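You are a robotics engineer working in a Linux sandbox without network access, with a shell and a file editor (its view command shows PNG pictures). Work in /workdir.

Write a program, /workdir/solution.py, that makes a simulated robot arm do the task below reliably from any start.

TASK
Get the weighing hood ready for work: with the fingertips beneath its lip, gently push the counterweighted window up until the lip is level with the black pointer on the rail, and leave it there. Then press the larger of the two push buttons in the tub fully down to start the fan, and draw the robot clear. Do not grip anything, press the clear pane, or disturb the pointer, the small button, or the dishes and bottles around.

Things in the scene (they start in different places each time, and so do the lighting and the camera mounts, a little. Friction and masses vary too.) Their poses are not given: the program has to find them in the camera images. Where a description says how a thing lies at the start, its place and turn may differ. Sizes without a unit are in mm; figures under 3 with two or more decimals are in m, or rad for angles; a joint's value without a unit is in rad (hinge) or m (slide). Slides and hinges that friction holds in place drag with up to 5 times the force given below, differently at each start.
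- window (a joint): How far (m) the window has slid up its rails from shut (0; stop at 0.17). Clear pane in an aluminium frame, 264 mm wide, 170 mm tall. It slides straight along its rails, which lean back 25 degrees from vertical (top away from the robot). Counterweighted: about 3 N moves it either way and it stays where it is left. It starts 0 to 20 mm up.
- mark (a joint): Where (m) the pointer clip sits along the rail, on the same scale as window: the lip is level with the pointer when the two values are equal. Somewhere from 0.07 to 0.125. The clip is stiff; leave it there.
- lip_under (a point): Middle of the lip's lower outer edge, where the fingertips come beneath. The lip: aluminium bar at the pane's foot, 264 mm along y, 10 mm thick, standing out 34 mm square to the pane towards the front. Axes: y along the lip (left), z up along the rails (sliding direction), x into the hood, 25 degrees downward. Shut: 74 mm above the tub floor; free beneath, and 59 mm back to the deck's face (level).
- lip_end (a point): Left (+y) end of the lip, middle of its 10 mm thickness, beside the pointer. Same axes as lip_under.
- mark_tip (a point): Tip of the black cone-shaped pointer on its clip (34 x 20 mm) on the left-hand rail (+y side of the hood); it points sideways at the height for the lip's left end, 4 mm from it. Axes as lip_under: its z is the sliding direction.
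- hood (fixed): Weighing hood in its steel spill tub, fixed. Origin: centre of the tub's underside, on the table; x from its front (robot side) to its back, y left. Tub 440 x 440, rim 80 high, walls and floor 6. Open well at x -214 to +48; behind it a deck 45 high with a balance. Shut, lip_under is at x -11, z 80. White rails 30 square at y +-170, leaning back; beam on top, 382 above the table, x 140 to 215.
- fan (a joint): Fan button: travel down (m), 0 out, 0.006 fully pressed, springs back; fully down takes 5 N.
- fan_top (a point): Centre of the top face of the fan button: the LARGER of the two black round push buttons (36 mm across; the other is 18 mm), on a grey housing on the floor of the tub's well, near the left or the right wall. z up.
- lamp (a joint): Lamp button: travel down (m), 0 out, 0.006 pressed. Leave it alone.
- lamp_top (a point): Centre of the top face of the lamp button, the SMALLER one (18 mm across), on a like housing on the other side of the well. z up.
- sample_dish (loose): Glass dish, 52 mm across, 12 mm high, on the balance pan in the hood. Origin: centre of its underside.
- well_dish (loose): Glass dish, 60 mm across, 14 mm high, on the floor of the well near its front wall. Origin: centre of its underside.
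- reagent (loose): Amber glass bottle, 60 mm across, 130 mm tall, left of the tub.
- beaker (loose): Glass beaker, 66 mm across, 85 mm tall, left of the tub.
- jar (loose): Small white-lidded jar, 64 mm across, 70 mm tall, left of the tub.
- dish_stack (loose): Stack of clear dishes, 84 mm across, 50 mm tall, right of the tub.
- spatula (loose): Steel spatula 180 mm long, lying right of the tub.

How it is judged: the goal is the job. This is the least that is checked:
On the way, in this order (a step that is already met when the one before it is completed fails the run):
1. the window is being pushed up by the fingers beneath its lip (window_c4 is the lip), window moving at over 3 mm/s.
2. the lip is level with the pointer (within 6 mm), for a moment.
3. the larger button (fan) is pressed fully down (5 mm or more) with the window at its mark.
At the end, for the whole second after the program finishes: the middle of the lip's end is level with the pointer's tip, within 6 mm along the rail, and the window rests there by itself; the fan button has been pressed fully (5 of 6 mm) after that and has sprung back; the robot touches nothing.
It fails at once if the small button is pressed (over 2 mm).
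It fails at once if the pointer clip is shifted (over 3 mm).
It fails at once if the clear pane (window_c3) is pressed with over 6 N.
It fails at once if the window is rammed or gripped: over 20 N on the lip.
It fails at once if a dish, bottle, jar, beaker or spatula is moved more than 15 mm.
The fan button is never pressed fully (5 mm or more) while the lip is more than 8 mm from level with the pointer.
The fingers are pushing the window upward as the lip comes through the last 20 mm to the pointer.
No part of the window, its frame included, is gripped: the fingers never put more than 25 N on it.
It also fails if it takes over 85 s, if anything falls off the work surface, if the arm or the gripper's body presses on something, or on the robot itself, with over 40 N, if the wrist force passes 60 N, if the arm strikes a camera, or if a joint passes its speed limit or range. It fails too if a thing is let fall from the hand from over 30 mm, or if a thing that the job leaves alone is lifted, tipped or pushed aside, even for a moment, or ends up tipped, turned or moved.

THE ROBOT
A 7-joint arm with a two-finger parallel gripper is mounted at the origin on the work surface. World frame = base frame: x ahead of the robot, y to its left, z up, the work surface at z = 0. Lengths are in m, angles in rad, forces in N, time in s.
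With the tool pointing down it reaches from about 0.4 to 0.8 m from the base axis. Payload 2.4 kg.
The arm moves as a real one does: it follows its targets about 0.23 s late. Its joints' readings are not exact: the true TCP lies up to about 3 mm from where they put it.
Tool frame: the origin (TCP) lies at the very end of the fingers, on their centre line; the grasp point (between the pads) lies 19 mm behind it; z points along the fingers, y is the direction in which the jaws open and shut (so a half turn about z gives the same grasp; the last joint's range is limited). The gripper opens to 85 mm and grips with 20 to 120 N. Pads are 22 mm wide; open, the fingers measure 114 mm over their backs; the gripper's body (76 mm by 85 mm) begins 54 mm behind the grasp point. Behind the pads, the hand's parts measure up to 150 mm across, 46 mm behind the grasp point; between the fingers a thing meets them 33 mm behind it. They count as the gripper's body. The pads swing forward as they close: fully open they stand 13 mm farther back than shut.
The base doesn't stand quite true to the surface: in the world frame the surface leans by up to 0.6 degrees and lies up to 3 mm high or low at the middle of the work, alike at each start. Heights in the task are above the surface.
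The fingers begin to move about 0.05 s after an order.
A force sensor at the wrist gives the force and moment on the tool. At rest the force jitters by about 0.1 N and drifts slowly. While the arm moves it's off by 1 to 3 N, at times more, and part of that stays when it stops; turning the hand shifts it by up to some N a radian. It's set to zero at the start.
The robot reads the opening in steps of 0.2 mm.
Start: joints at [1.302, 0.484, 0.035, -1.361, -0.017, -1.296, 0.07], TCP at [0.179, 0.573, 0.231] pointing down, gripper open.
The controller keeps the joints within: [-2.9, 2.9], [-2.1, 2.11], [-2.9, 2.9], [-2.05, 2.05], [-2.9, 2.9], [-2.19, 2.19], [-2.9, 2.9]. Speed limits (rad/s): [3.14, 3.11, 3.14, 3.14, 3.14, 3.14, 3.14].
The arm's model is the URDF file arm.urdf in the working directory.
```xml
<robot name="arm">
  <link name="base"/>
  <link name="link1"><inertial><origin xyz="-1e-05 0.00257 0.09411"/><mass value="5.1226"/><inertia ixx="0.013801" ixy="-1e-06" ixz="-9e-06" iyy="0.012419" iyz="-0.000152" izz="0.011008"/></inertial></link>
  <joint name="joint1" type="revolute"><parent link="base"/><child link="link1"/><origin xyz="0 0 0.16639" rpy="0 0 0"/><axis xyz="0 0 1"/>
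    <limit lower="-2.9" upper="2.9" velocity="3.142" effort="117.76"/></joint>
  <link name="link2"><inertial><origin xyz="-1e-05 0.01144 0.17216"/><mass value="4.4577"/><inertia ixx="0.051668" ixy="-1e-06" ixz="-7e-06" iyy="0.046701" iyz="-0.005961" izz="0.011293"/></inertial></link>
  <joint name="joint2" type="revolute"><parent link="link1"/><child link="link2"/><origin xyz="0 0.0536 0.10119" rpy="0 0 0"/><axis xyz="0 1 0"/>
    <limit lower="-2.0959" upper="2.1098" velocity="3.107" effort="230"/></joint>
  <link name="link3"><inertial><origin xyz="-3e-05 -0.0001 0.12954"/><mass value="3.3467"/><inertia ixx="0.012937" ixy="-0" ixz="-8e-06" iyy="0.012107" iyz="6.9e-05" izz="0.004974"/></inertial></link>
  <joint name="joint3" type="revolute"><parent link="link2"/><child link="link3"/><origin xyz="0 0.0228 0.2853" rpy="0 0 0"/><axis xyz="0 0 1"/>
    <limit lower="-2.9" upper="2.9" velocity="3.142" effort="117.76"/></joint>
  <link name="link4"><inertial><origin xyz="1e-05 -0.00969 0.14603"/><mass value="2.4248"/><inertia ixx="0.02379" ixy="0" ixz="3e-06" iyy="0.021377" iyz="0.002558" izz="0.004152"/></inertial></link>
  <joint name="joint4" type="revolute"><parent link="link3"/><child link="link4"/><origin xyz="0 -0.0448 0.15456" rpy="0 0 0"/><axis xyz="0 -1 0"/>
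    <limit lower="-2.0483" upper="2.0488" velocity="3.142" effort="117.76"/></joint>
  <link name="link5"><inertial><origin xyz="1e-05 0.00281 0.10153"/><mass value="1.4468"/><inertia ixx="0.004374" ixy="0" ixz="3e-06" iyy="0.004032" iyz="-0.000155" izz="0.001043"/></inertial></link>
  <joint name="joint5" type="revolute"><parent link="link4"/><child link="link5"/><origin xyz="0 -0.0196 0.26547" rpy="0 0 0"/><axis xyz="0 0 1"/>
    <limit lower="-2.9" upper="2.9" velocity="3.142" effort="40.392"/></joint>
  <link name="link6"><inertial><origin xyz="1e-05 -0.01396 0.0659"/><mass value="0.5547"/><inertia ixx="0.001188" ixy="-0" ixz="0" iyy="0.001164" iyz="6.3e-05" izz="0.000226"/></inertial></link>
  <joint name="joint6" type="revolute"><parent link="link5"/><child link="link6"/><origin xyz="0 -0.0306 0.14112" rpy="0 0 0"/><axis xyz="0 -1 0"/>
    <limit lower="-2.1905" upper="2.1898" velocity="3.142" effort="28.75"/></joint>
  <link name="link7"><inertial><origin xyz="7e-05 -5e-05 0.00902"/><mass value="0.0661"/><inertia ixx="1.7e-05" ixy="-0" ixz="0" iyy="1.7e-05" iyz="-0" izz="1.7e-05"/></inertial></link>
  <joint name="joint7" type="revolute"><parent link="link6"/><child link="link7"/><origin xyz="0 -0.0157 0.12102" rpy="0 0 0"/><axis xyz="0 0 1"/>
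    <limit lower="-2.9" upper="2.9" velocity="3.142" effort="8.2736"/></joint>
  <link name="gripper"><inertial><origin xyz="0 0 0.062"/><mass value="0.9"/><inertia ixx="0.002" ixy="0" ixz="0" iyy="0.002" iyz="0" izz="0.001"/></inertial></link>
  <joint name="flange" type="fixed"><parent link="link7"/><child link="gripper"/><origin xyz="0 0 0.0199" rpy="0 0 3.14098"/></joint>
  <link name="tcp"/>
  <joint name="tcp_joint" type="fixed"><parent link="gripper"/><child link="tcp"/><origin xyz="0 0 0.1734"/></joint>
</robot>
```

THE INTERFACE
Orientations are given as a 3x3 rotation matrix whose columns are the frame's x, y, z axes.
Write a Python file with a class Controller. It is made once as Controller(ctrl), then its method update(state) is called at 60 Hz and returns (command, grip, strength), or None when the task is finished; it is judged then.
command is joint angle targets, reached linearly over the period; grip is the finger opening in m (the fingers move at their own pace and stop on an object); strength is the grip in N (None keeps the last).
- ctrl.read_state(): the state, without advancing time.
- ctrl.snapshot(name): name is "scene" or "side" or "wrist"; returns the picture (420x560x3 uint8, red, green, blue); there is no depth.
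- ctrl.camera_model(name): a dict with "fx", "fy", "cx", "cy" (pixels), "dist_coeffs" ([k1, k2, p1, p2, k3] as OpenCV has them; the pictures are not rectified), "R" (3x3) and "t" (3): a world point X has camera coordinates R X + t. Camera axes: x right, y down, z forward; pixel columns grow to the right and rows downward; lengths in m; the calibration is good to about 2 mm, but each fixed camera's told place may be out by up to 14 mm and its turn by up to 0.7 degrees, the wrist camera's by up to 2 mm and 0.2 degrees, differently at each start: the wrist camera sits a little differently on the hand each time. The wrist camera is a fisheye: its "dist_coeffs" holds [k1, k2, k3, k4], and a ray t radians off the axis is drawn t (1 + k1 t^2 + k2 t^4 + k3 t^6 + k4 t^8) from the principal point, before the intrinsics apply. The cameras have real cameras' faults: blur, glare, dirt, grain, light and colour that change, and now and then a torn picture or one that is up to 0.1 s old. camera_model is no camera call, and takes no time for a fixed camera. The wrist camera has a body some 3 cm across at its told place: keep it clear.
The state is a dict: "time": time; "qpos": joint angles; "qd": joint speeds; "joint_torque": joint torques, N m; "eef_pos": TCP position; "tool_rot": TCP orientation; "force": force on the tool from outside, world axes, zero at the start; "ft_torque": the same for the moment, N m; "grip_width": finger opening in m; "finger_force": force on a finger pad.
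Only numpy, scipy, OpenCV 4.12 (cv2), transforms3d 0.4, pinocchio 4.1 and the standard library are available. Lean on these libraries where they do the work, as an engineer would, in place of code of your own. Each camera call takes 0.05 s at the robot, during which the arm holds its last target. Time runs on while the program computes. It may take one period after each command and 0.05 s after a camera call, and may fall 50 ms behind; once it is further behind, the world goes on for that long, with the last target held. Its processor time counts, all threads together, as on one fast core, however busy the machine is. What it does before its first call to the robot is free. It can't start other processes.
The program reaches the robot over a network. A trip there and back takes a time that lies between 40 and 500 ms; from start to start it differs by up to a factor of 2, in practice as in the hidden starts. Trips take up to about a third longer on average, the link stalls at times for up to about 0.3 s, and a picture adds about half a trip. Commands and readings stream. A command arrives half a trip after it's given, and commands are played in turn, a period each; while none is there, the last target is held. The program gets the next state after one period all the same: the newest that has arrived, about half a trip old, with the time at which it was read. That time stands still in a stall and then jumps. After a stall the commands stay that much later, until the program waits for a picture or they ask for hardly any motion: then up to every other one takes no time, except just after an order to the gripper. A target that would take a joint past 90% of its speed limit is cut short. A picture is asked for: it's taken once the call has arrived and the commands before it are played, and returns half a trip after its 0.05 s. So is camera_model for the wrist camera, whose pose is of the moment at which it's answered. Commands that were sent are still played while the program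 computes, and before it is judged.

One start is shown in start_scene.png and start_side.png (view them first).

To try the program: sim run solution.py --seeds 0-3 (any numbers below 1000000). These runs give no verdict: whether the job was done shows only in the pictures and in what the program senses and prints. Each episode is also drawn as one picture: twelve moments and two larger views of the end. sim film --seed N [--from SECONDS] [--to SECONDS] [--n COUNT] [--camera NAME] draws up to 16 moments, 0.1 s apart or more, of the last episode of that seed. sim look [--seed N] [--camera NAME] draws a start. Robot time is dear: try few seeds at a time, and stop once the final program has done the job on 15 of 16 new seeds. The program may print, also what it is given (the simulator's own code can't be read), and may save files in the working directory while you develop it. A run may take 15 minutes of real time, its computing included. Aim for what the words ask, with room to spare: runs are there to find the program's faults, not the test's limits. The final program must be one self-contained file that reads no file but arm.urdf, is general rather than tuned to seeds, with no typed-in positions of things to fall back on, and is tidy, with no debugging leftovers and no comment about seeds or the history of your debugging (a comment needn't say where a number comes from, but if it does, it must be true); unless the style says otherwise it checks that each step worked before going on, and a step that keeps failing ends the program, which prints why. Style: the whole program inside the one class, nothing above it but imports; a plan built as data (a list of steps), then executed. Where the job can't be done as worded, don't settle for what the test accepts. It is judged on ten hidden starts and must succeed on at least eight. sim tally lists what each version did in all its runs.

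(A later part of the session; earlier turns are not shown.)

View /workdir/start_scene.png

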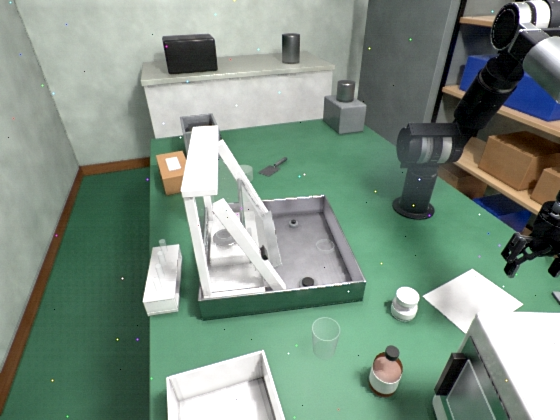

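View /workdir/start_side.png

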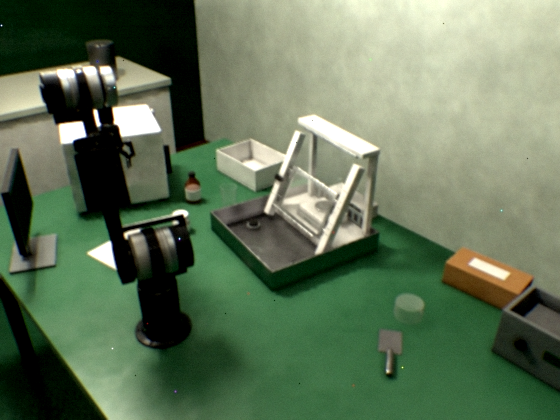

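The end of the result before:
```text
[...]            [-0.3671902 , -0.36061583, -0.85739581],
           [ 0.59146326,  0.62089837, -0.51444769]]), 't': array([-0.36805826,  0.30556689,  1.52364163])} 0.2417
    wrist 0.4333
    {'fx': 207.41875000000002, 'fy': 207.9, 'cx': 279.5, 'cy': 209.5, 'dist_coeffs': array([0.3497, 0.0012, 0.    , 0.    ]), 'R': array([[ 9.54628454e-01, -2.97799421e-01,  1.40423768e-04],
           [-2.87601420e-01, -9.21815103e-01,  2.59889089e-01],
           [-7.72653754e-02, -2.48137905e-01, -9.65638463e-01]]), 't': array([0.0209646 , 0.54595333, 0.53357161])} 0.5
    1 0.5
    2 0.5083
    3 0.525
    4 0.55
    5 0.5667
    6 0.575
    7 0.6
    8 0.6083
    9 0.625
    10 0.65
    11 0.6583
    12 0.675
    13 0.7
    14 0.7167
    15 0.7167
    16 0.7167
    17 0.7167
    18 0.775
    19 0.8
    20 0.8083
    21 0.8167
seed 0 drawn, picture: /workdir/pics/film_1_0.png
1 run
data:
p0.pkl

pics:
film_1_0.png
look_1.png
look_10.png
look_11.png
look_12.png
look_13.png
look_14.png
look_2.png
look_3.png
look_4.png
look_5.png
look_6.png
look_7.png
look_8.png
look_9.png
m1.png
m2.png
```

```bash
cd /workdir && cat > kin.py <<'E'
import numpy as np, pinocchio as pin
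np.set_printoptions(precision=4,suppress=True,linewidth=150)
m=pin.buildModelFromUrdf('arm.urdf'); D=m.createData(); F=m.getFrameId('tcp')
def fk(q):
    pin.framesForwardKinematics(m,D,np.array(q)); return D.oMf[F].copy()
E
python3 -c "
from kin import *
import pickle
d=pickle.load(open('data/p0.pkl','rb'))
T=fk(d['st']['qpos']);print(T)
for n in ['scene','side','wrist']:
    c=d[n+'_m'];C=-c['R'].T@c['t'];print(n,C)
print('cam in tool',T.rotation.T@(C-T.translation));print(T.rotation.T@c['R'].T)
for i in range(1,8):print(D.oMi[i].translation)
"
```

View /workdir/pics/film_1_0.png

```text
  R =
    0.298111     0.954531 -0.000417527
     0.95453    -0.298112  -0.00115039
 -0.00122256 -5.55962e-05    -0.999999
  p = 0.178826 0.572637 0.230621

scene [0.8095 0.8733 0.7847]
side [-0.5248 -1.092   1.0404]
wrist [0.1782 0.6419 0.3733]
cam in tool [ 0.0658 -0.0212 -0.1428]
[[ 0.0003 -0.966  -0.2587]
 [ 1.      0.0003  0.0003]
 [-0.0002 -0.2587  0.966 ]]
[0.     0.     0.1664]
[-0.0517  0.0143  0.2676]
[-0.0382  0.1487  0.5199]
[0.0245 0.2076 0.6559]
[0.1025 0.4516 0.5833]
[0.1637 0.5766 0.5449]
[0.1789 0.5729 0.4239]
```

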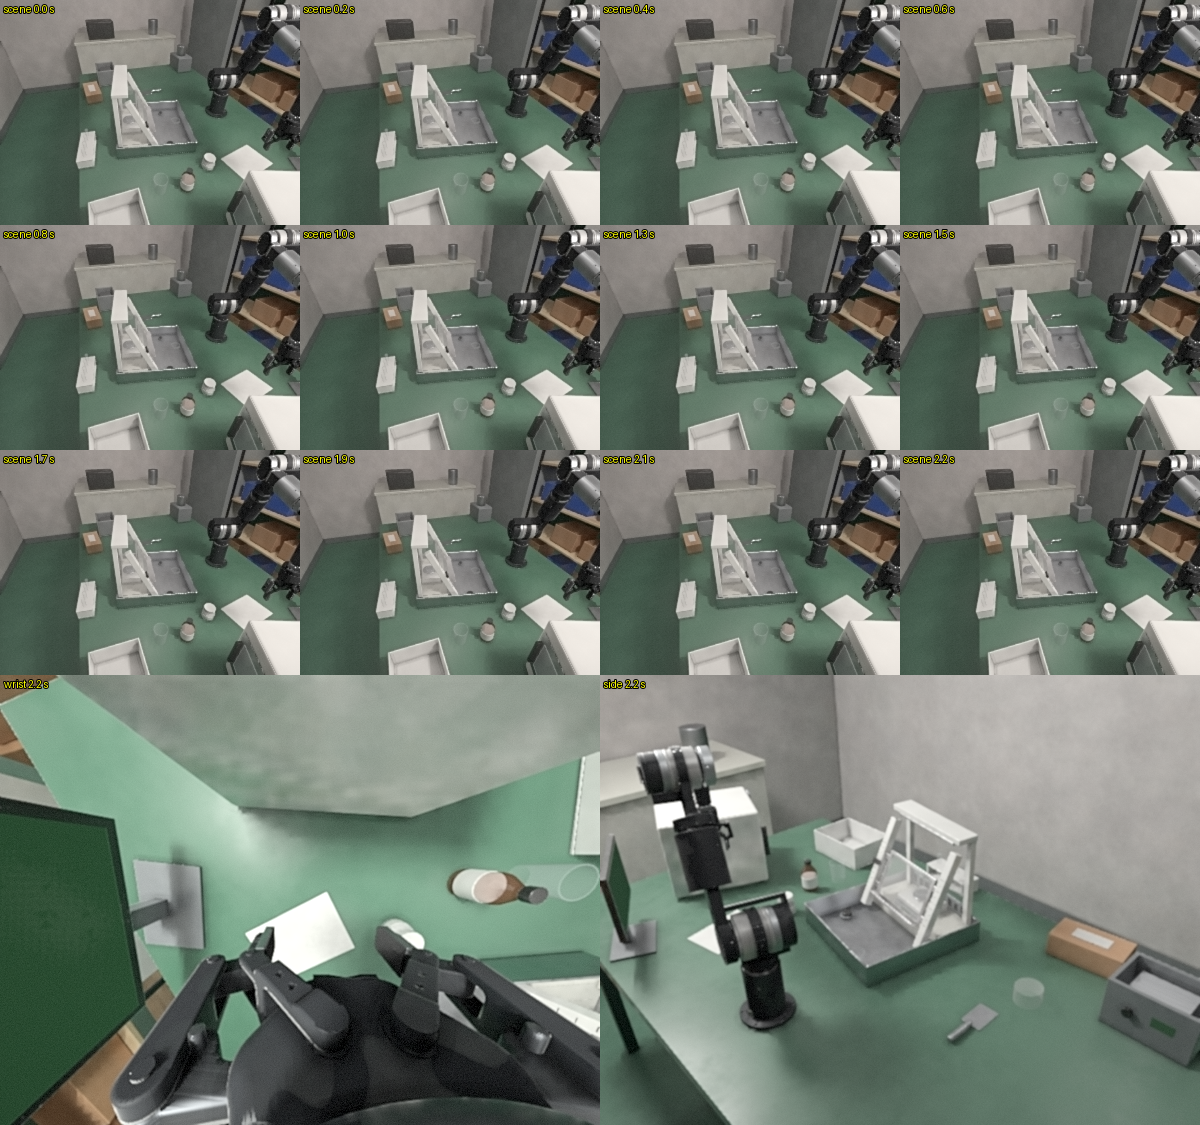

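```bash
cd /workdir && cat > t1.py <<'E'
from kin import *
import pickle,cv2
d=pickle.load(open('data/p0.pkl','rb'))
c=d['scene_m']
K=np.array([[c['fx'],0,c['cx']],[0,c['fy'],c['cy']],[0,0,1]])
def bp(uv,z):
    n=cv2.undistortPoints(np.array(uv,float).reshape(-1,1,2),K,c['dist_coeffs']).reshape(-1,2)
    r=np.c_[n,np.ones(len(n))]@c['R'];C=-c['R'].T@c['t']
    return C+r*((z-C[2])/r[:,2])[:,None]
for name,p in dict(s=[(324,196),(365,281),(198,301)],s1=[(305,183),(373,244),(238,294)],s2=[(316,177),(339,245),(201,251)],s3=[(317,187),(372,252),(237,284)],s4=[(313,207),(350,291),(188,308)],s5=[(317,190),(354,262),(207,285)],s6=[(323,187),(375,257),(231,282)],s7=[(324,194),(367,274),(203,302)]).items():
    P=bp(p,0.08);ce=(P[0]+P[2])/2;e=P[2]-P[1];print(name,ce,np.degrees(np.arctan2(e[1],e[0])),np.linalg.norm(e),np.linalg.norm(P[0]-P[1]))
cv2.imwrite('pics/a.png',cv2.resize(d['scene'][100:340,140:400,::-1],None,fx=4,fy=4,interpolation=cv2.INTER_CUBIC))
E
python3 t1.py
```

View /workdir/pics/a.png

```text
s [0.5835 0.0833 0.08  ] -9.10968984253954 0.45115807158214793 0.43035788667243974
s1 [0.5487 0.033  0.08  ] 8.524595230700909 0.44638624273928484 0.41182978660838426
s2 [ 0.5547 -0.0813  0.08  ] -14.143814144529756 0.4229381225052093 0.41771336694874034
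s3 [0.5295 0.0365 0.08  ] -0.04740640956930508 0.4150436178447603 0.3951917528168748
s4 [0.6302 0.1176 0.08  ] -10.29422846223274 0.4235739055192845 0.39468644575383804
s5 [0.5729 0.036  0.08  ] -5.831762554983712 0.4234909906973896 0.3992258254799058
s6 [0.5254 0.034  0.08  ] -4.6364295767049954 0.42799732433601684 0.41003646645284314
s7 [0.5748 0.0806 0.08  ] -5.384377184647103 0.4538793704719582 0.41969472296753546
```

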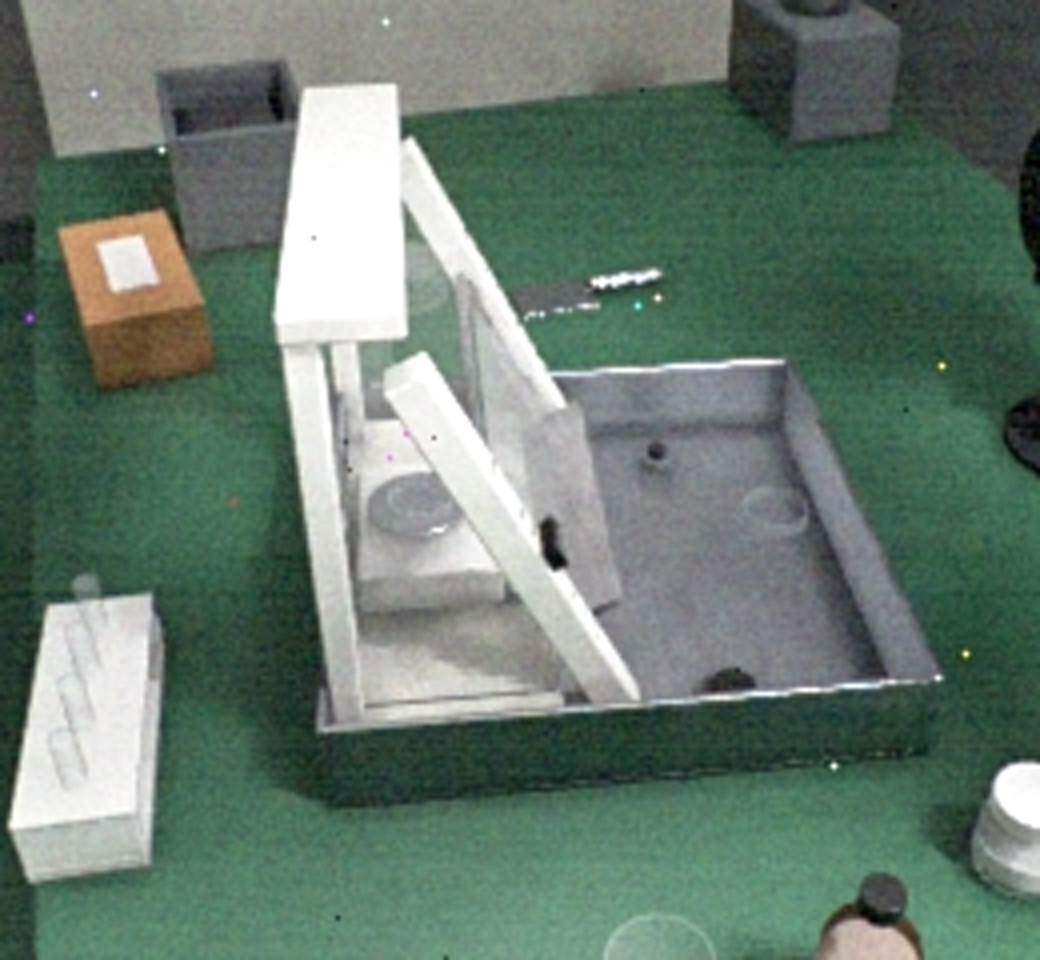

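```bash
cd /workdir && cat > t2.py <<'E'
from kin import *
from scipy.optimize import least_squares
from scipy.spatial.transform import Rotation as Ro
lim=np.array([2.9,2.1,2.9,2.05,2.9,2.19,2.9])-0.07
def toolR(pitch,psi):
    # yaw psi about the slide direction, then extra pitch
    a=np.radians(25);u=np.array([np.sin(a),0,np.cos(a)]);n=np.array([np.cos(a),0,-np.sin(a)])
    R0=np.c_[u,np.cross(n,u),n]
    return R0@Ro.from_euler('x',psi,degrees=True).as_matrix()@Ro.from_euler('y',-(pitch-25),degrees=True).as_matrix()
def ik(p,R,q0,w=1e-3):
    def f(q):
        T=fk(q);return np.r_[T.translation-p,0.3*pin.log3(R.T@T.rotation),w*(q-q0)]
    r=least_squares(f,np.clip(q0,-lim+1e-3,lim-1e-3),bounds=(-lim,lim));return r.x,np.linalg.norm(r.fun[:6])
if __name__=='__main__':
  for hx in [0.53,0.58]:
    for psi in [0,-25,25,-40,40]:
        for pitch in [30,35,40,45,50,55,60,65,70,75]:
            R=toolR(pitch,psi);best=[]
            for q0 in [[0,.5,0,-1.8,0,0,0],[0.8,.9,-1,-1.9,-1,.5,1],[-0.8,.9,1,-1.9,1,.5,-1],[0.8,.9,-1,-1.9,1,-.5,-1],[-0.8,.9,1,-1.9,-1,-.5,1]]:
                q,e=ik(np.array([hx-0.004,0,0.06]),R,np.array(q0),1e-4)
                if e<5e-4:best.append(q)
            if best:
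                q=best[0];fk(q);print(hx,psi,pitch,R[:,2],q,'elbow',D.oMi[4].translation,'w',D.oMi[6].translation);break
E
python3 t2.py
```

```text
0.53 0 60 [ 0.5    0.    -0.866] [ 0.7747  0.8112 -1.007  -1.9799  1.5599 -0.5846 -1.2274] elbow [0.1726 0.2424 0.5979] w [0.3816 0.0053 0.3396]
0.53 -25 50 [ 0.5658 -0.383  -0.7302] [ 1.2041  1.333  -1.3031 -1.98    1.6351 -0.494  -0.5211] elbow [0.0893 0.4127 0.4132] w [0.3591 0.1313 0.2922]
0.53 25 55 [ 0.5     0.366  -0.7849] [ 0.2109  0.6534 -0.6464 -1.9799  1.5407 -0.8638 -1.8403] elbow [0.232  0.0912 0.6332] w [ 0.3822 -0.1156  0.3149]
0.53 -40 30 [ 0.6548 -0.6403 -0.4015] [ 1.0977  1.0294 -0.697  -1.9799  1.7858  0.5852 -0.662 ] elbow [0.1276 0.3415 0.5189] w [0.332  0.2102 0.1913]
0.53 40 30 [ 0.6548  0.6403 -0.4015] [-0.0081  1.0495 -0.7392 -1.9797  1.9382 -1.6591 -2.3897] elbow [0.3668 0.0403 0.5128] w [ 0.332  -0.2095  0.1925]
0.58 0 50 [ 0.6428  0.     -0.766 ] [ 0.7643  0.9547 -1.0779 -1.98    2.0022 -0.6876 -1.5511] elbow [0.2045 0.2725 0.554 ] w [0.386  0.0003 0.3109]
0.58 -25 45 [ 0.6273 -0.3971 -0.6699] [ 1.07    1.0492 -0.908  -1.9785  0.6156  0.0288  0.3524] elbow [0.1318 0.3425 0.5174] w [0.3808 0.139  0.264 ]
0.58 25 40 [ 0.684   0.4082 -0.6045] [ 0.3378  1.0142 -0.9568 -1.9722  2.0805 -1.3309 -2.069 ] elbow [0.3174 0.1651 0.531 ] w [ 0.3724 -0.1336  0.2594]
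0.58 -40 30 [ 0.6548 -0.6403 -0.4015] [ 0.4679  0.7784  0.0188 -1.975   1.4401  1.0833 -0.7249] elbow [0.2619 0.1678 0.5802] w [0.382  0.2097 0.1921]
0.58 40 30 [ 0.6548  0.6403 -0.4015] [-0.5702  0.7752  0.0436 -1.9792  1.6326 -1.0647 -2.4176] elbow [ 0.2774 -0.1403  0.5804] w [ 0.382  -0.2097  0.1921]
```

```bash
cd /workdir && cat > vis.py <<'E'
import numpy as np, cv2
def project(c,P):
    P=np.asarray(P,float);X=(P.reshape(-1,3)@c['R'].T+c['t']).reshape(-1,1,3)
    K=np.array([[c['fx'],0,c['cx']],[0,c['fy'],c['cy']],[0,0,1]]);z=np.zeros(3)
    d=np.asarray(c['dist_coeffs'],float)
    uv=(cv2.fisheye.projectPoints(X,z,z,K,d) if len(d)==4 else cv2.projectPoints(X,z,z,K,d))[0].reshape(-1,2)
    uv[X[:,0,2]<0.01]=-1e3
    return uv.reshape(P.shape[:-1]+(2,))
def rays(c,uv):
    K=np.array([[c['fx'],0,c['cx']],[0,c['fy'],c['cy']],[0,0,1]]);d=np.asarray(c['dist_coeffs'],float)
    uv=np.array(uv,float).reshape(-1,1,2)
    n=(cv2.fisheye.undistortPoints(uv,K,d) if len(d)==4 else cv2.undistortPoints(uv,K,d)).reshape(-1,2)
    r=np.c_[n,np.ones(len(n))]@c['R'];return -c['R'].T@c['t'],r/np.linalg.norm(r,axis=1)[:,None]
def rect(img,c,o,a,b,na,nb):
    G=o+np.arange(nb)[None,:,None]*b+np.arange(na)[:,None,None]*a
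    uv=project(c,G).astype(np.float32)
    return cv2.remap(img,uv[...,0],uv[...,1],cv2.INTER_LINEAR,borderMode=cv2.BORDER_REPLICATE)
def coarse(img,c,centre=(0.6,0),res=0.004,half=0.5):
    n=int(2*half/res)+1;mid=(n-1)/2
    im=np.log(cv2.medianBlur(img,3).astype(np.float32)+20)
    planes={z:rect(im,c,np.array([centre[0]-half,centre[1]-half,z]),np.array([res,0,0]),np.array([0,res,0]),n,n) for z in (0.08,0.382)}
    outl={0.08:(-.22,.22,-.22,.22),0.382:(.14,.215,-.19,.19)}
    best=[]
    for yaw in np.arange(-36,36.1,1.5):
        M=cv2.getRotationMatrix2D((mid,mid),-yaw,1)
        S=0
        for z,(x0,x1,y0,y1) in outl.items():
            w=cv2.warpAffine(planes[z],M,(n,n),borderMode=cv2.BORDER_REPLICATE)
            gx=np.linalg.norm(cv2.Sobel(w,-1,0,1),axis=2);gy=np.linalg.norm(cv2.Sobel(w,-1,1,0),axis=2)
            ex=np.clip(gx-gy,0,1);ey=np.clip(gy-gx,0,1)
            k=int(.225/res);Tx=np.zeros((2*k+1,)*2,np.float32);Ty=Tx.copy()
            a0,a1,b0,b1=[k+int(round(v/res)) for v in(x0,x1,y0,y1)]
            Tx[[a0,a1],b0:b1]=1;Ty[a0:a1,[b0,b1]]=1
            bl=lambda e:cv2.GaussianBlur(e,(0,0),1.0)
            S=S+cv2.matchTemplate(bl(ex),Tx,cv2.TM_CCORR)+cv2.matchTemplate(bl(ey),Ty,cv2.TM_CCORR)
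        i,j=np.unravel_index(S.argmax(),S.shape)
        l=(np.array([i,j])+k-mid)*res;a=np.radians(yaw)
        best.append((S.max(),centre[0]+l[0]*np.cos(a)-l[1]*np.sin(a),centre[1]+l[0]*np.sin(a)+l[1]*np.cos(a),a))
    best=np.array(best);return best[best[:,0].argmax()],np.median(best[:,0])
E
python3 -c "
from vis import *
import pickle,time
d=pickle.load(open('data/p0.pkl','rb'))
for n in ['scene','side']:
    t=time.time();print(coarse(d[n],d[n+'_m']),time.time()-t)
for i in range(3,15):
    n=['side','scene'][i%2]
    b,m=coarse(cv2.imread(f'pics/look_{i}.png'),d[n+'_m']);print(n,b.round(3),np.degrees(b[3]),m)
"
```

```text
(array([ 4.64216614e+02,  5.15831948e-01,  4.65160084e-02, -2.09439510e-01]), np.float64(188.55868530273438)) 0.36830782890319824
(array([ 3.62203278e+02,  4.92942409e-01,  3.50238806e-02, -2.09439510e-01]), np.float64(204.3308563232422)) 0.374542236328125
scene [ 3.17989e+02  5.45000e-01 -9.40000e-02 -2.36000e-01] -13.5 160.02235412597656
side [ 4.04838e+02  4.99000e-01 -1.45000e-01 -2.36000e-01] -13.5 227.09906005859375
scene [3.54888e+02 5.20000e-01 8.00000e-02 0.00000e+00] 0.0 156.30075073242188
side [ 5.21334e+02  5.27000e-01 -5.40000e-02 -2.60000e-02] -1.5000000000000002 248.65609741210938
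scene [ 3.03026e+02  6.14000e-01  1.44000e-01 -1.83000e-01] -10.5 191.10093688964844
side [ 3.91987e+02  5.88000e-01  7.50000e-02 -1.57000e-01] -9.0 230.55714416503906
scene [ 3.01501e+02  5.76000e-01  7.70000e-02 -5.20000e-02] -3.0000000000000004 192.22579956054688
side [ 2.57374e+02  5.78000e-01 -5.40000e-02 -1.05000e-01] -6.000000000000001 171.7804718017578
scene [ 3.9441e+02  5.1400e-01  2.7000e-02 -7.9000e-02] -4.5 177.53199768066406
side [ 3.89514e+02  5.09000e-01  1.10000e-02 -7.90000e-02] -4.5 213.40658569335938
scene [ 3.64238e+02  5.82000e-01  7.50000e-02 -1.31000e-01] -7.499999999999999 182.09060668945312
side [ 3.75698e+02  5.95000e-01  6.90000e-02 -1.05000e-01] -6.000000000000001 209.54290771484375
```

```bash
cd /workdir && cat vis.py kin.py > probe1.py && cat >> probe1.py <<'E'
import pickle,os,glob
from scipy.optimize import least_squares
from scipy.spatial.transform import Rotation as Ro
lim=np.array([2.9,2.1,2.9,2.05,2.9,2.19,2.9])-0.07
def toolR(p,psi=0):
    p=np.radians(p);z=np.array([np.cos(p),0,-np.sin(p)]);x=np.array([np.sin(p),0,np.cos(p)])
    return np.c_[x,np.cross(z,x),z]@Ro.from_euler('x',psi,degrees=True).as_matrix()
def ik(p,R,q0,w=3e-3):
    def f(q):
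        T=fk(q);return np.r_[T.translation-p,0.1*pin.log3(R.T@T.rotation),w*(q-q0)]
    r=least_squares(f,np.clip(q0,-lim+1e-3,lim-1e-3),bounds=(-lim,lim));print('ik',r.x,np.linalg.norm(r.fun[:3]),np.linalg.norm(r.fun[3:6])*10);return r.x
class Controller:
    def __init__(s,ctrl):
        s.c=ctrl;s.st=ctrl.read_state();s.q=s.st['qpos'].copy();s.g=s.run();s.log=[];s.shots=[]
    def update(s,st):
        s.st=st;s.log.append((dict(st),s.q.copy()))
        return next(s.g,None)
    def mv(s,q):
        q0=s.q.copy();n=int(60*max(0.8,np.abs(q-q0).max()*1.875/1.0))
        for i in range(1,n+1):
            t=i/n;s.q=q0+(q-q0)*t**3*(10-15*t+6*t*t);yield s.q,0.0,20
    def hold(s,T):
        for i in range(int(T*60)):yield s.q,0.0,20
    def shot(s,n,k=1):
        im=[s.c.snapshot(n) for _ in range(k)];c=s.c.camera_model(n);s.shots.append(dict(n=n,im=im,c=c,st=s.c.read_state(),q=s.q.copy()));return im[0],c
    def run(s):
        b,_=coarse(*s.shot('scene'));s.shot('side');print(b)
        H=pin.SE3(Ro.from_euler('z',b[3]).as_matrix(),np.array([b[1],b[2],0]))
        T=fk(s.q);yield from s.mv(ik(T.translation+[0,-0.05,0.15],T.rotation,s.q))
        ref=np.array([0.5,0.3,-0.5,-1.7,0.3,-0.8,0])
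        for p,pi,ps in [((-.12,0,.34),75,0),((-.08,0,.2),70,0),((-.04,.11,.21),60,0),((-.13,.12,.16),88,0),((-.13,-.12,.16),88,0)]:
            q=ik(H*np.array(p),H.rotation@toolR(pi,ps),ref)
            yield from s.mv(q);yield from s.hold(0.7);s.shot('wrist',2)
        pickle.dump(dict(shots=s.shots,log=s.log,b=b),open('data/s%d.pkl'%len(glob.glob('data/s*.pkl')),'wb'))
E
cat > t3.py <<'E'
from probe1 import *
for b in [(0,.516,.046,-.21),(0,.6,-.1,.2)]:
    H=pin.SE3(Ro.from_euler('z',b[3]).as_matrix(),np.array([b[1],b[2],0]))
    q=np.array([1.302, 0.484, 0.035, -1.361, -0.017, -1.296, 0.07]);T=fk(q);qp=ik(T.translation+[0,-0.05,0.15],T.rotation,q)
    ref=np.array([0.5,0.3,-0.5,-1.7,0.3,-0.8,0])
    for p,pi,ps in [((-.12,0,.34),75,0),((-.08,0,.2),70,0),((-.04,.11,.21),60,0),((-.13,.12,.16),88,0),((-.13,-.12,.16),88,0)]:
        q=ik(H*np.array(p),H.rotation@toolR(pi,ps),ref)
        print(np.array([H.inverse()*fk(qp+(q-qp)*t).translation for t in (.25,.5,.75)]).ravel());qp=q
E
python3 t3.py
```

```text
ik [ 1.2793  0.3287  0.0346 -1.211  -0.0113 -1.6008  0.0442] 1.0772234003233109e-05 0.00039061801628935107
ik [ 0.6256 -0.1364 -0.2194 -1.8648 -0.191  -1.2005  0.6654] 3.7712212168126534e-05 0.0017261737052130255
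[-0.3071  0.3287  0.3811 -0.2105  0.2331  0.3749 -0.147   0.1193  0.3615]
ik [ 1.3028  0.3273 -1.0524 -1.98    0.1752 -0.6957  0.4101] 0.00010580832552045575 0.0034515505571260305
[-0.1142  0.0138  0.2816 -0.1083  0.0176  0.2356 -0.0976  0.0119  0.2067]
ik [ 1.4182  0.5517 -1.0534 -1.8657  0.2363 -0.5801  0.5735] 5.899225870278464e-05 0.0022689144529521414
[-0.0672  0.0252  0.2035 -0.0562  0.052   0.2064 -0.0471  0.0803  0.2086]
ik [ 0.9269  0.3718 -0.4947 -1.8075  0.1837 -0.9838  0.5733] 2.405466547226377e-05 0.0012043804215751924
[-0.0626  0.1095  0.1805 -0.0863  0.1118  0.163  -0.1091  0.1157  0.1566]
ik [ 0.7656  0.3116 -0.8765 -1.98    0.2901 -0.9459 -0.0411] 9.659010536842312e-05 0.0027831050001261492
[-0.1166  0.0572  0.1604 -0.1124 -0.0046  0.1607 -0.1171 -0.0641  0.1606]
ik [ 1.2793  0.3287  0.0346 -1.211  -0.0113 -1.6008  0.0442] 1.0772234003233109e-05 0.00039061801628935107
ik [ 0.2567  0.1796 -0.5775 -1.5605  0.2377 -1.2057 -0.561 ] 2.4256967998420813e-05 0.00122695693742966
[-0.149   0.5574  0.3695 -0.0675  0.3793  0.359  -0.057   0.1842  0.3494]
ik [ 0.131   0.3039 -0.4464 -1.7853  0.4021 -0.8036 -0.7165] 3.041833593046367e-05 0.0017291576692567993
[-0.1042  0.0014  0.3048 -0.0922  0.0019  0.2696 -0.0841  0.0015  0.2346]
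ik [ 0.4035  0.2001 -0.4387 -1.9374  0.3697 -0.535  -0.4767] 2.7680763491841644e-05 0.001569453839352925
[-0.0674  0.0262  0.2017 -0.0564  0.0533  0.204  -0.0473  0.0813  0.2068]
ik [ 0.4455  0.3428 -0.4689 -1.8331  0.1926 -0.9742 -0.3025] 7.475260085806326e-06 0.0004556973175923846
[-0.0594  0.1165  0.1919 -0.0814  0.1202  0.1772 -0.1051  0.1213  0.1664]
ik [-0.1265  0.542  -0.3979 -1.5386  0.2519 -1.0809 -0.7853] 2.9511740193939052e-05 0.0015493961077438015
[-0.1177  0.0644  0.1621 -0.1131  0.0051  0.1628 -0.117  -0.0567  0.1621]
```

```bash
cd /workdir && sim run probe1.py --seeds 0-1 | grep -v ' ik' ; python3 -c "
from kin import *
import pickle,cv2
for k in (0,1):
    d=pickle.load(open(f'data/s{k}.pkl','rb'));print(d['b'])
    w=[s for s in d['shots'] if s['n']=='wrist']
    for s in w:
        T=fk(s['st']['qpos']);c=s['c'];C=-c['R'].T@c['t'];print(T.rotation.T@(C-T.translation),(T.rotation.T@c['R'].T)[0],(s['st']['qpos']-s['q']),s['st']['force'],s['st']['grip_width'])
    im=[s['im'][0][...,::-1] for s in w]+[w[0]['im'][1][...,::-1]]
    cv2.imwrite(f'pics/w{k}.png',np.vstack([np.hstack(im[:3]),np.hstack(im[3:])]))
"
```

View /workdir/pics/w0.png

View /workdir/pics/w1.png

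```text
seed 0: ran (13.77 s, 0.42 s of it while the program computed)
  peaks (forces smoothed over 0.04 s; joint_speed as a share of its limit): {'wrist_N': 1.68, 'joint_speed': 0.31}
  printed:
    [464.2166   0.5158   0.0465  -0.2094]
seed 1: ran (13.92 s, 0.41 s of it while the program computed)
  peaks (forces smoothed over 0.04 s; joint_speed as a share of its limit): {'wrist_N': 1.91, 'joint_speed': 0.3}
  printed:
    [382.4842   0.5819   0.0376   0.1571]
seed 0 drawn, picture: /workdir/pics/film_3_0.png
seed 1 drawn, picture: /workdir/pics/film_3_1.png
2 run
[464.2166   0.5158   0.0465  -0.2094]
[ 0.0658 -0.0212 -0.1428] [ 0.0003 -0.9659 -0.2588] [0.0001 0.0001 0.0001 0.0001 0.     0.     0.    ] [ 0.7387 -0.897   0.1502] 0.0
[ 0.0658 -0.0212 -0.1428] [ 0.0003 -0.9659 -0.2587] [-0.     -0.0001  0.0001 -0.     -0.     -0.      0.    ] [ 0.6019 -0.9637  0.2239] 0.0
[ 0.0658 -0.0212 -0.1428] [ 0.0003 -0.9659 -0.2588] [-0.0001 -0.0001 -0.0004 -0.0001 -0.     -0.     -0.    ] [ 0.7455 -0.9581  0.4631] 0.0
[ 0.0658 -0.0212 -0.1428] [ 0.0003 -0.9659 -0.2588] [ 0.0001  0.     -0.0001 -0.      0.      0.      0.0001] [ 0.7764 -1.1254  0.0863] 0.0
[ 0.0658 -0.0212 -0.1428] [ 0.0003 -0.9659 -0.2588] [ 0.0001  0.      0.0001  0.      0.     -0.      0.    ] [ 0.7933 -0.7857  0.0074] 0.0
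[382.4842   0.5819   0.0376   0.1571]
[ 0.0658 -0.0212 -0.1428] [ 0.0003 -0.9659 -0.2588] [ 0.  0.  0.  0.  0.  0. -0.] [-0.6447  0.3066 -0.1735] 0.0
[ 0.0657 -0.0212 -0.1428] [ 0.0003 -0.9659 -0.2588] [ 0.     -0.0001  0.      0.     -0.      0.      0.    ] [-0.9411  0.0429  0.1271] 0.0
[ 0.0658 -0.0212 -0.1428] [ 0.0003 -0.9659 -0.2588] [-0.  0. -0. -0.  0. -0.  0.] [-0.8807 -0.1718 -0.1016] 0.0
[ 0.0658 -0.0212 -0.1428] [ 0.0003 -0.9659 -0.2588] [-0. -0. -0. -0. -0.  0.  0.] [-0.5694 -0.0228 -0.0137] 0.0
[ 0.0658 -0.0212 -0.1428] [ 0.0003 -0.9659 -0.2588] [ 0. -0.  0. -0. -0. -0. -0.] [-0.6363  0.0151  0.1223] 0.0
```

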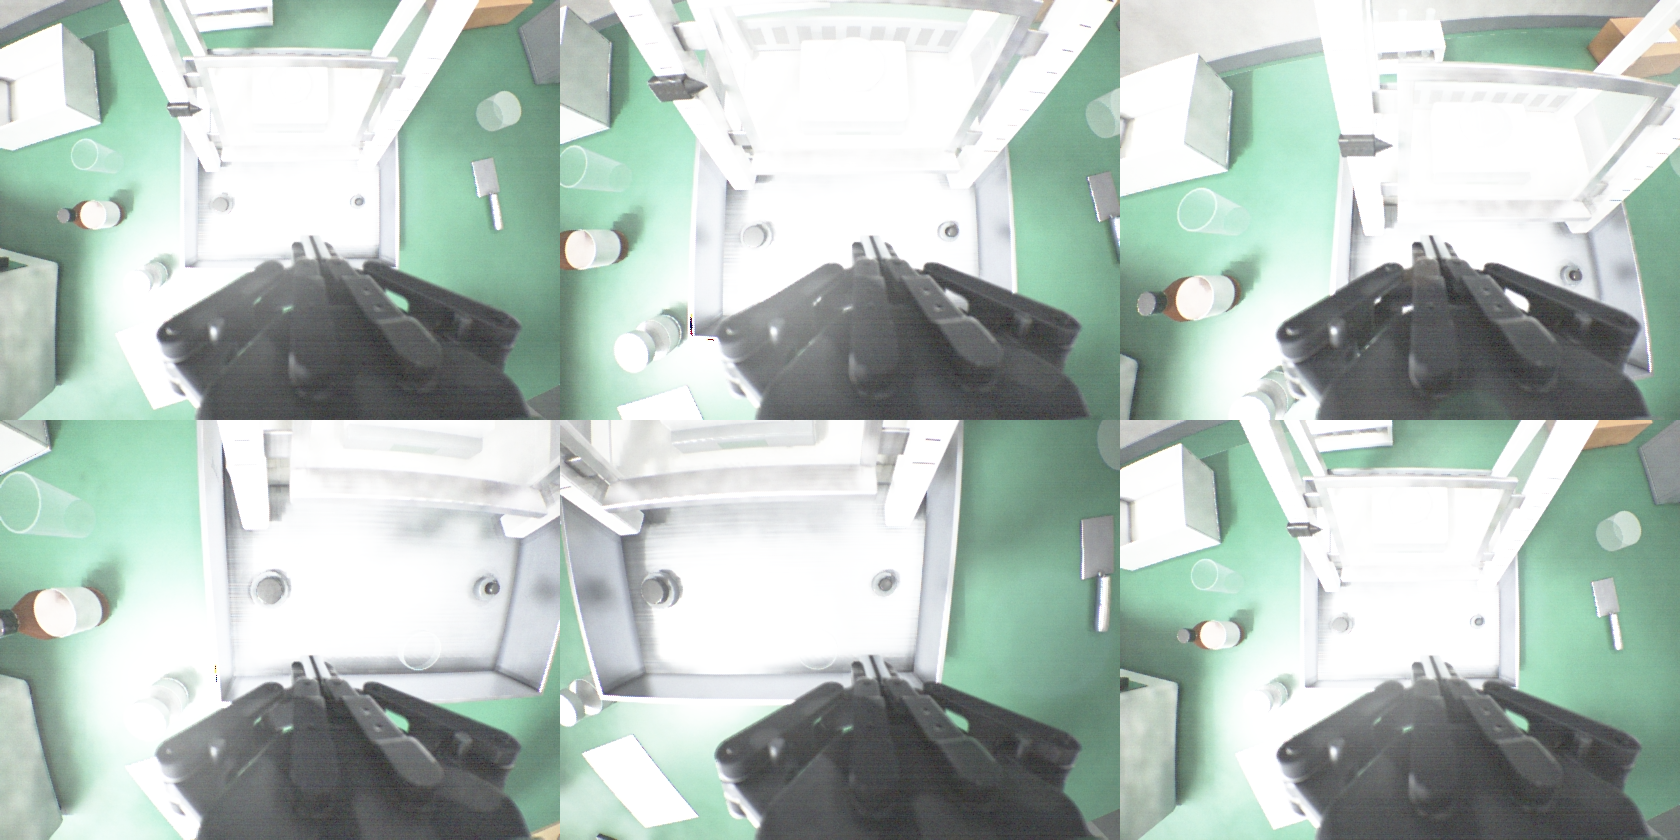

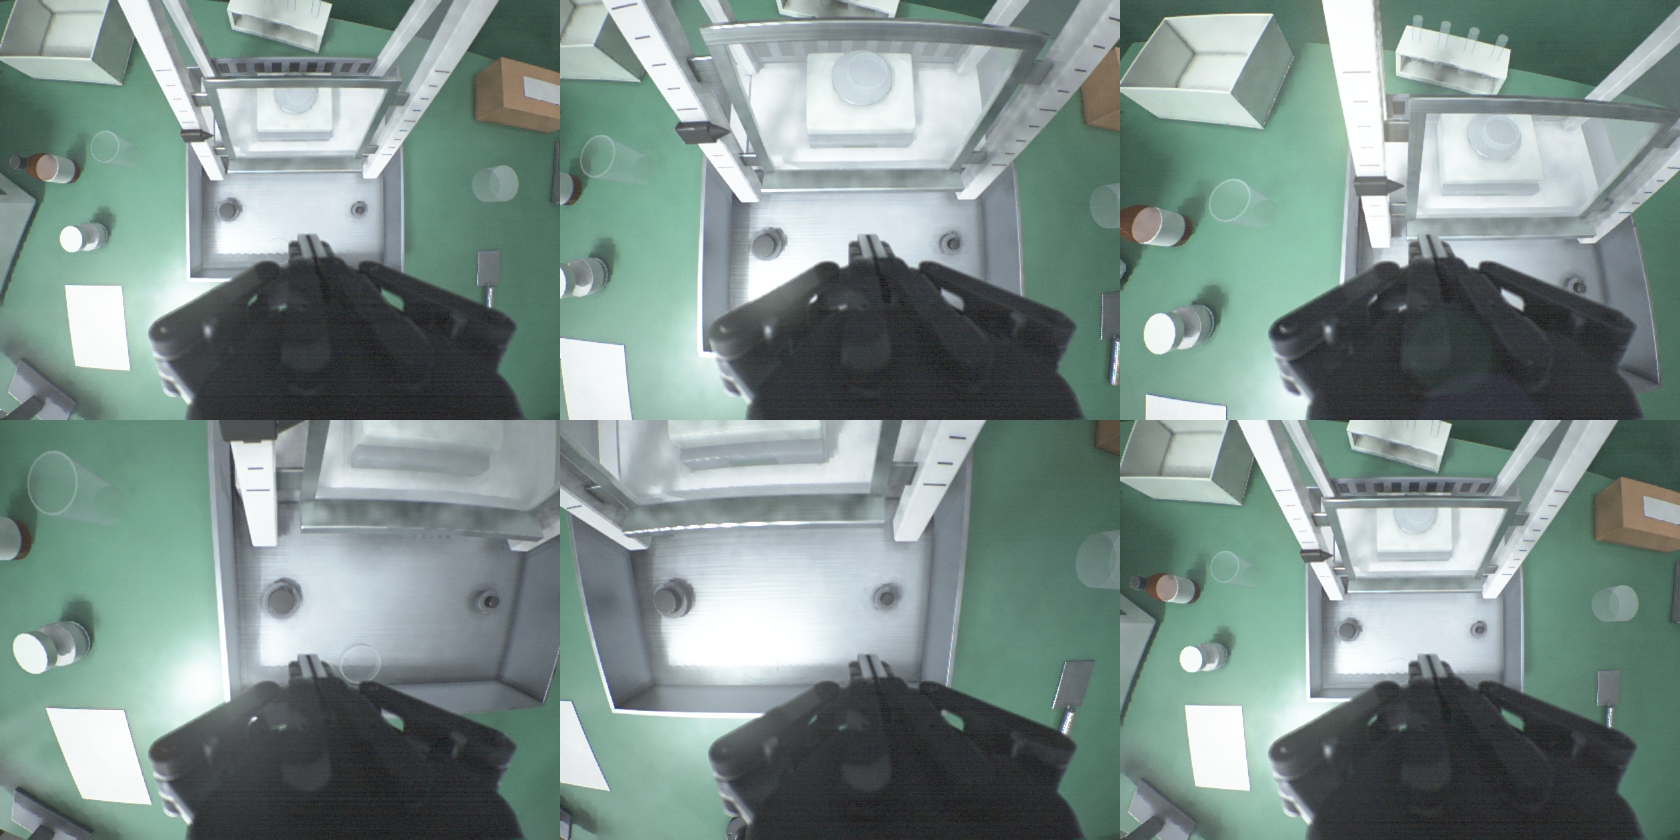

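```bash
cd /workdir && python3 -c "
import pickle,cv2,numpy as np
o=[]
for k in (1,0):
    d=pickle.load(open(f'data/s{k}.pkl','rb'))
    w=[s for s in d['shots'] if s['n']=='wrist']
    f=lambda i,x,y:cv2.resize((255*(np.mean(w[i]['im'],0)/255)**(1 if k else 3)).astype(np.uint8)[y:y+200,x:x+200,::-1],None,fx=3,fy=3,interpolation=cv2.INTER_CUBIC)
    o.append(np.hstack([f(1,80,30),f(2,190,70),f(3,190,0)]))
cv2.imwrite('pics/a.png',np.vstack(o))
"
```

View /workdir/pics/a.png

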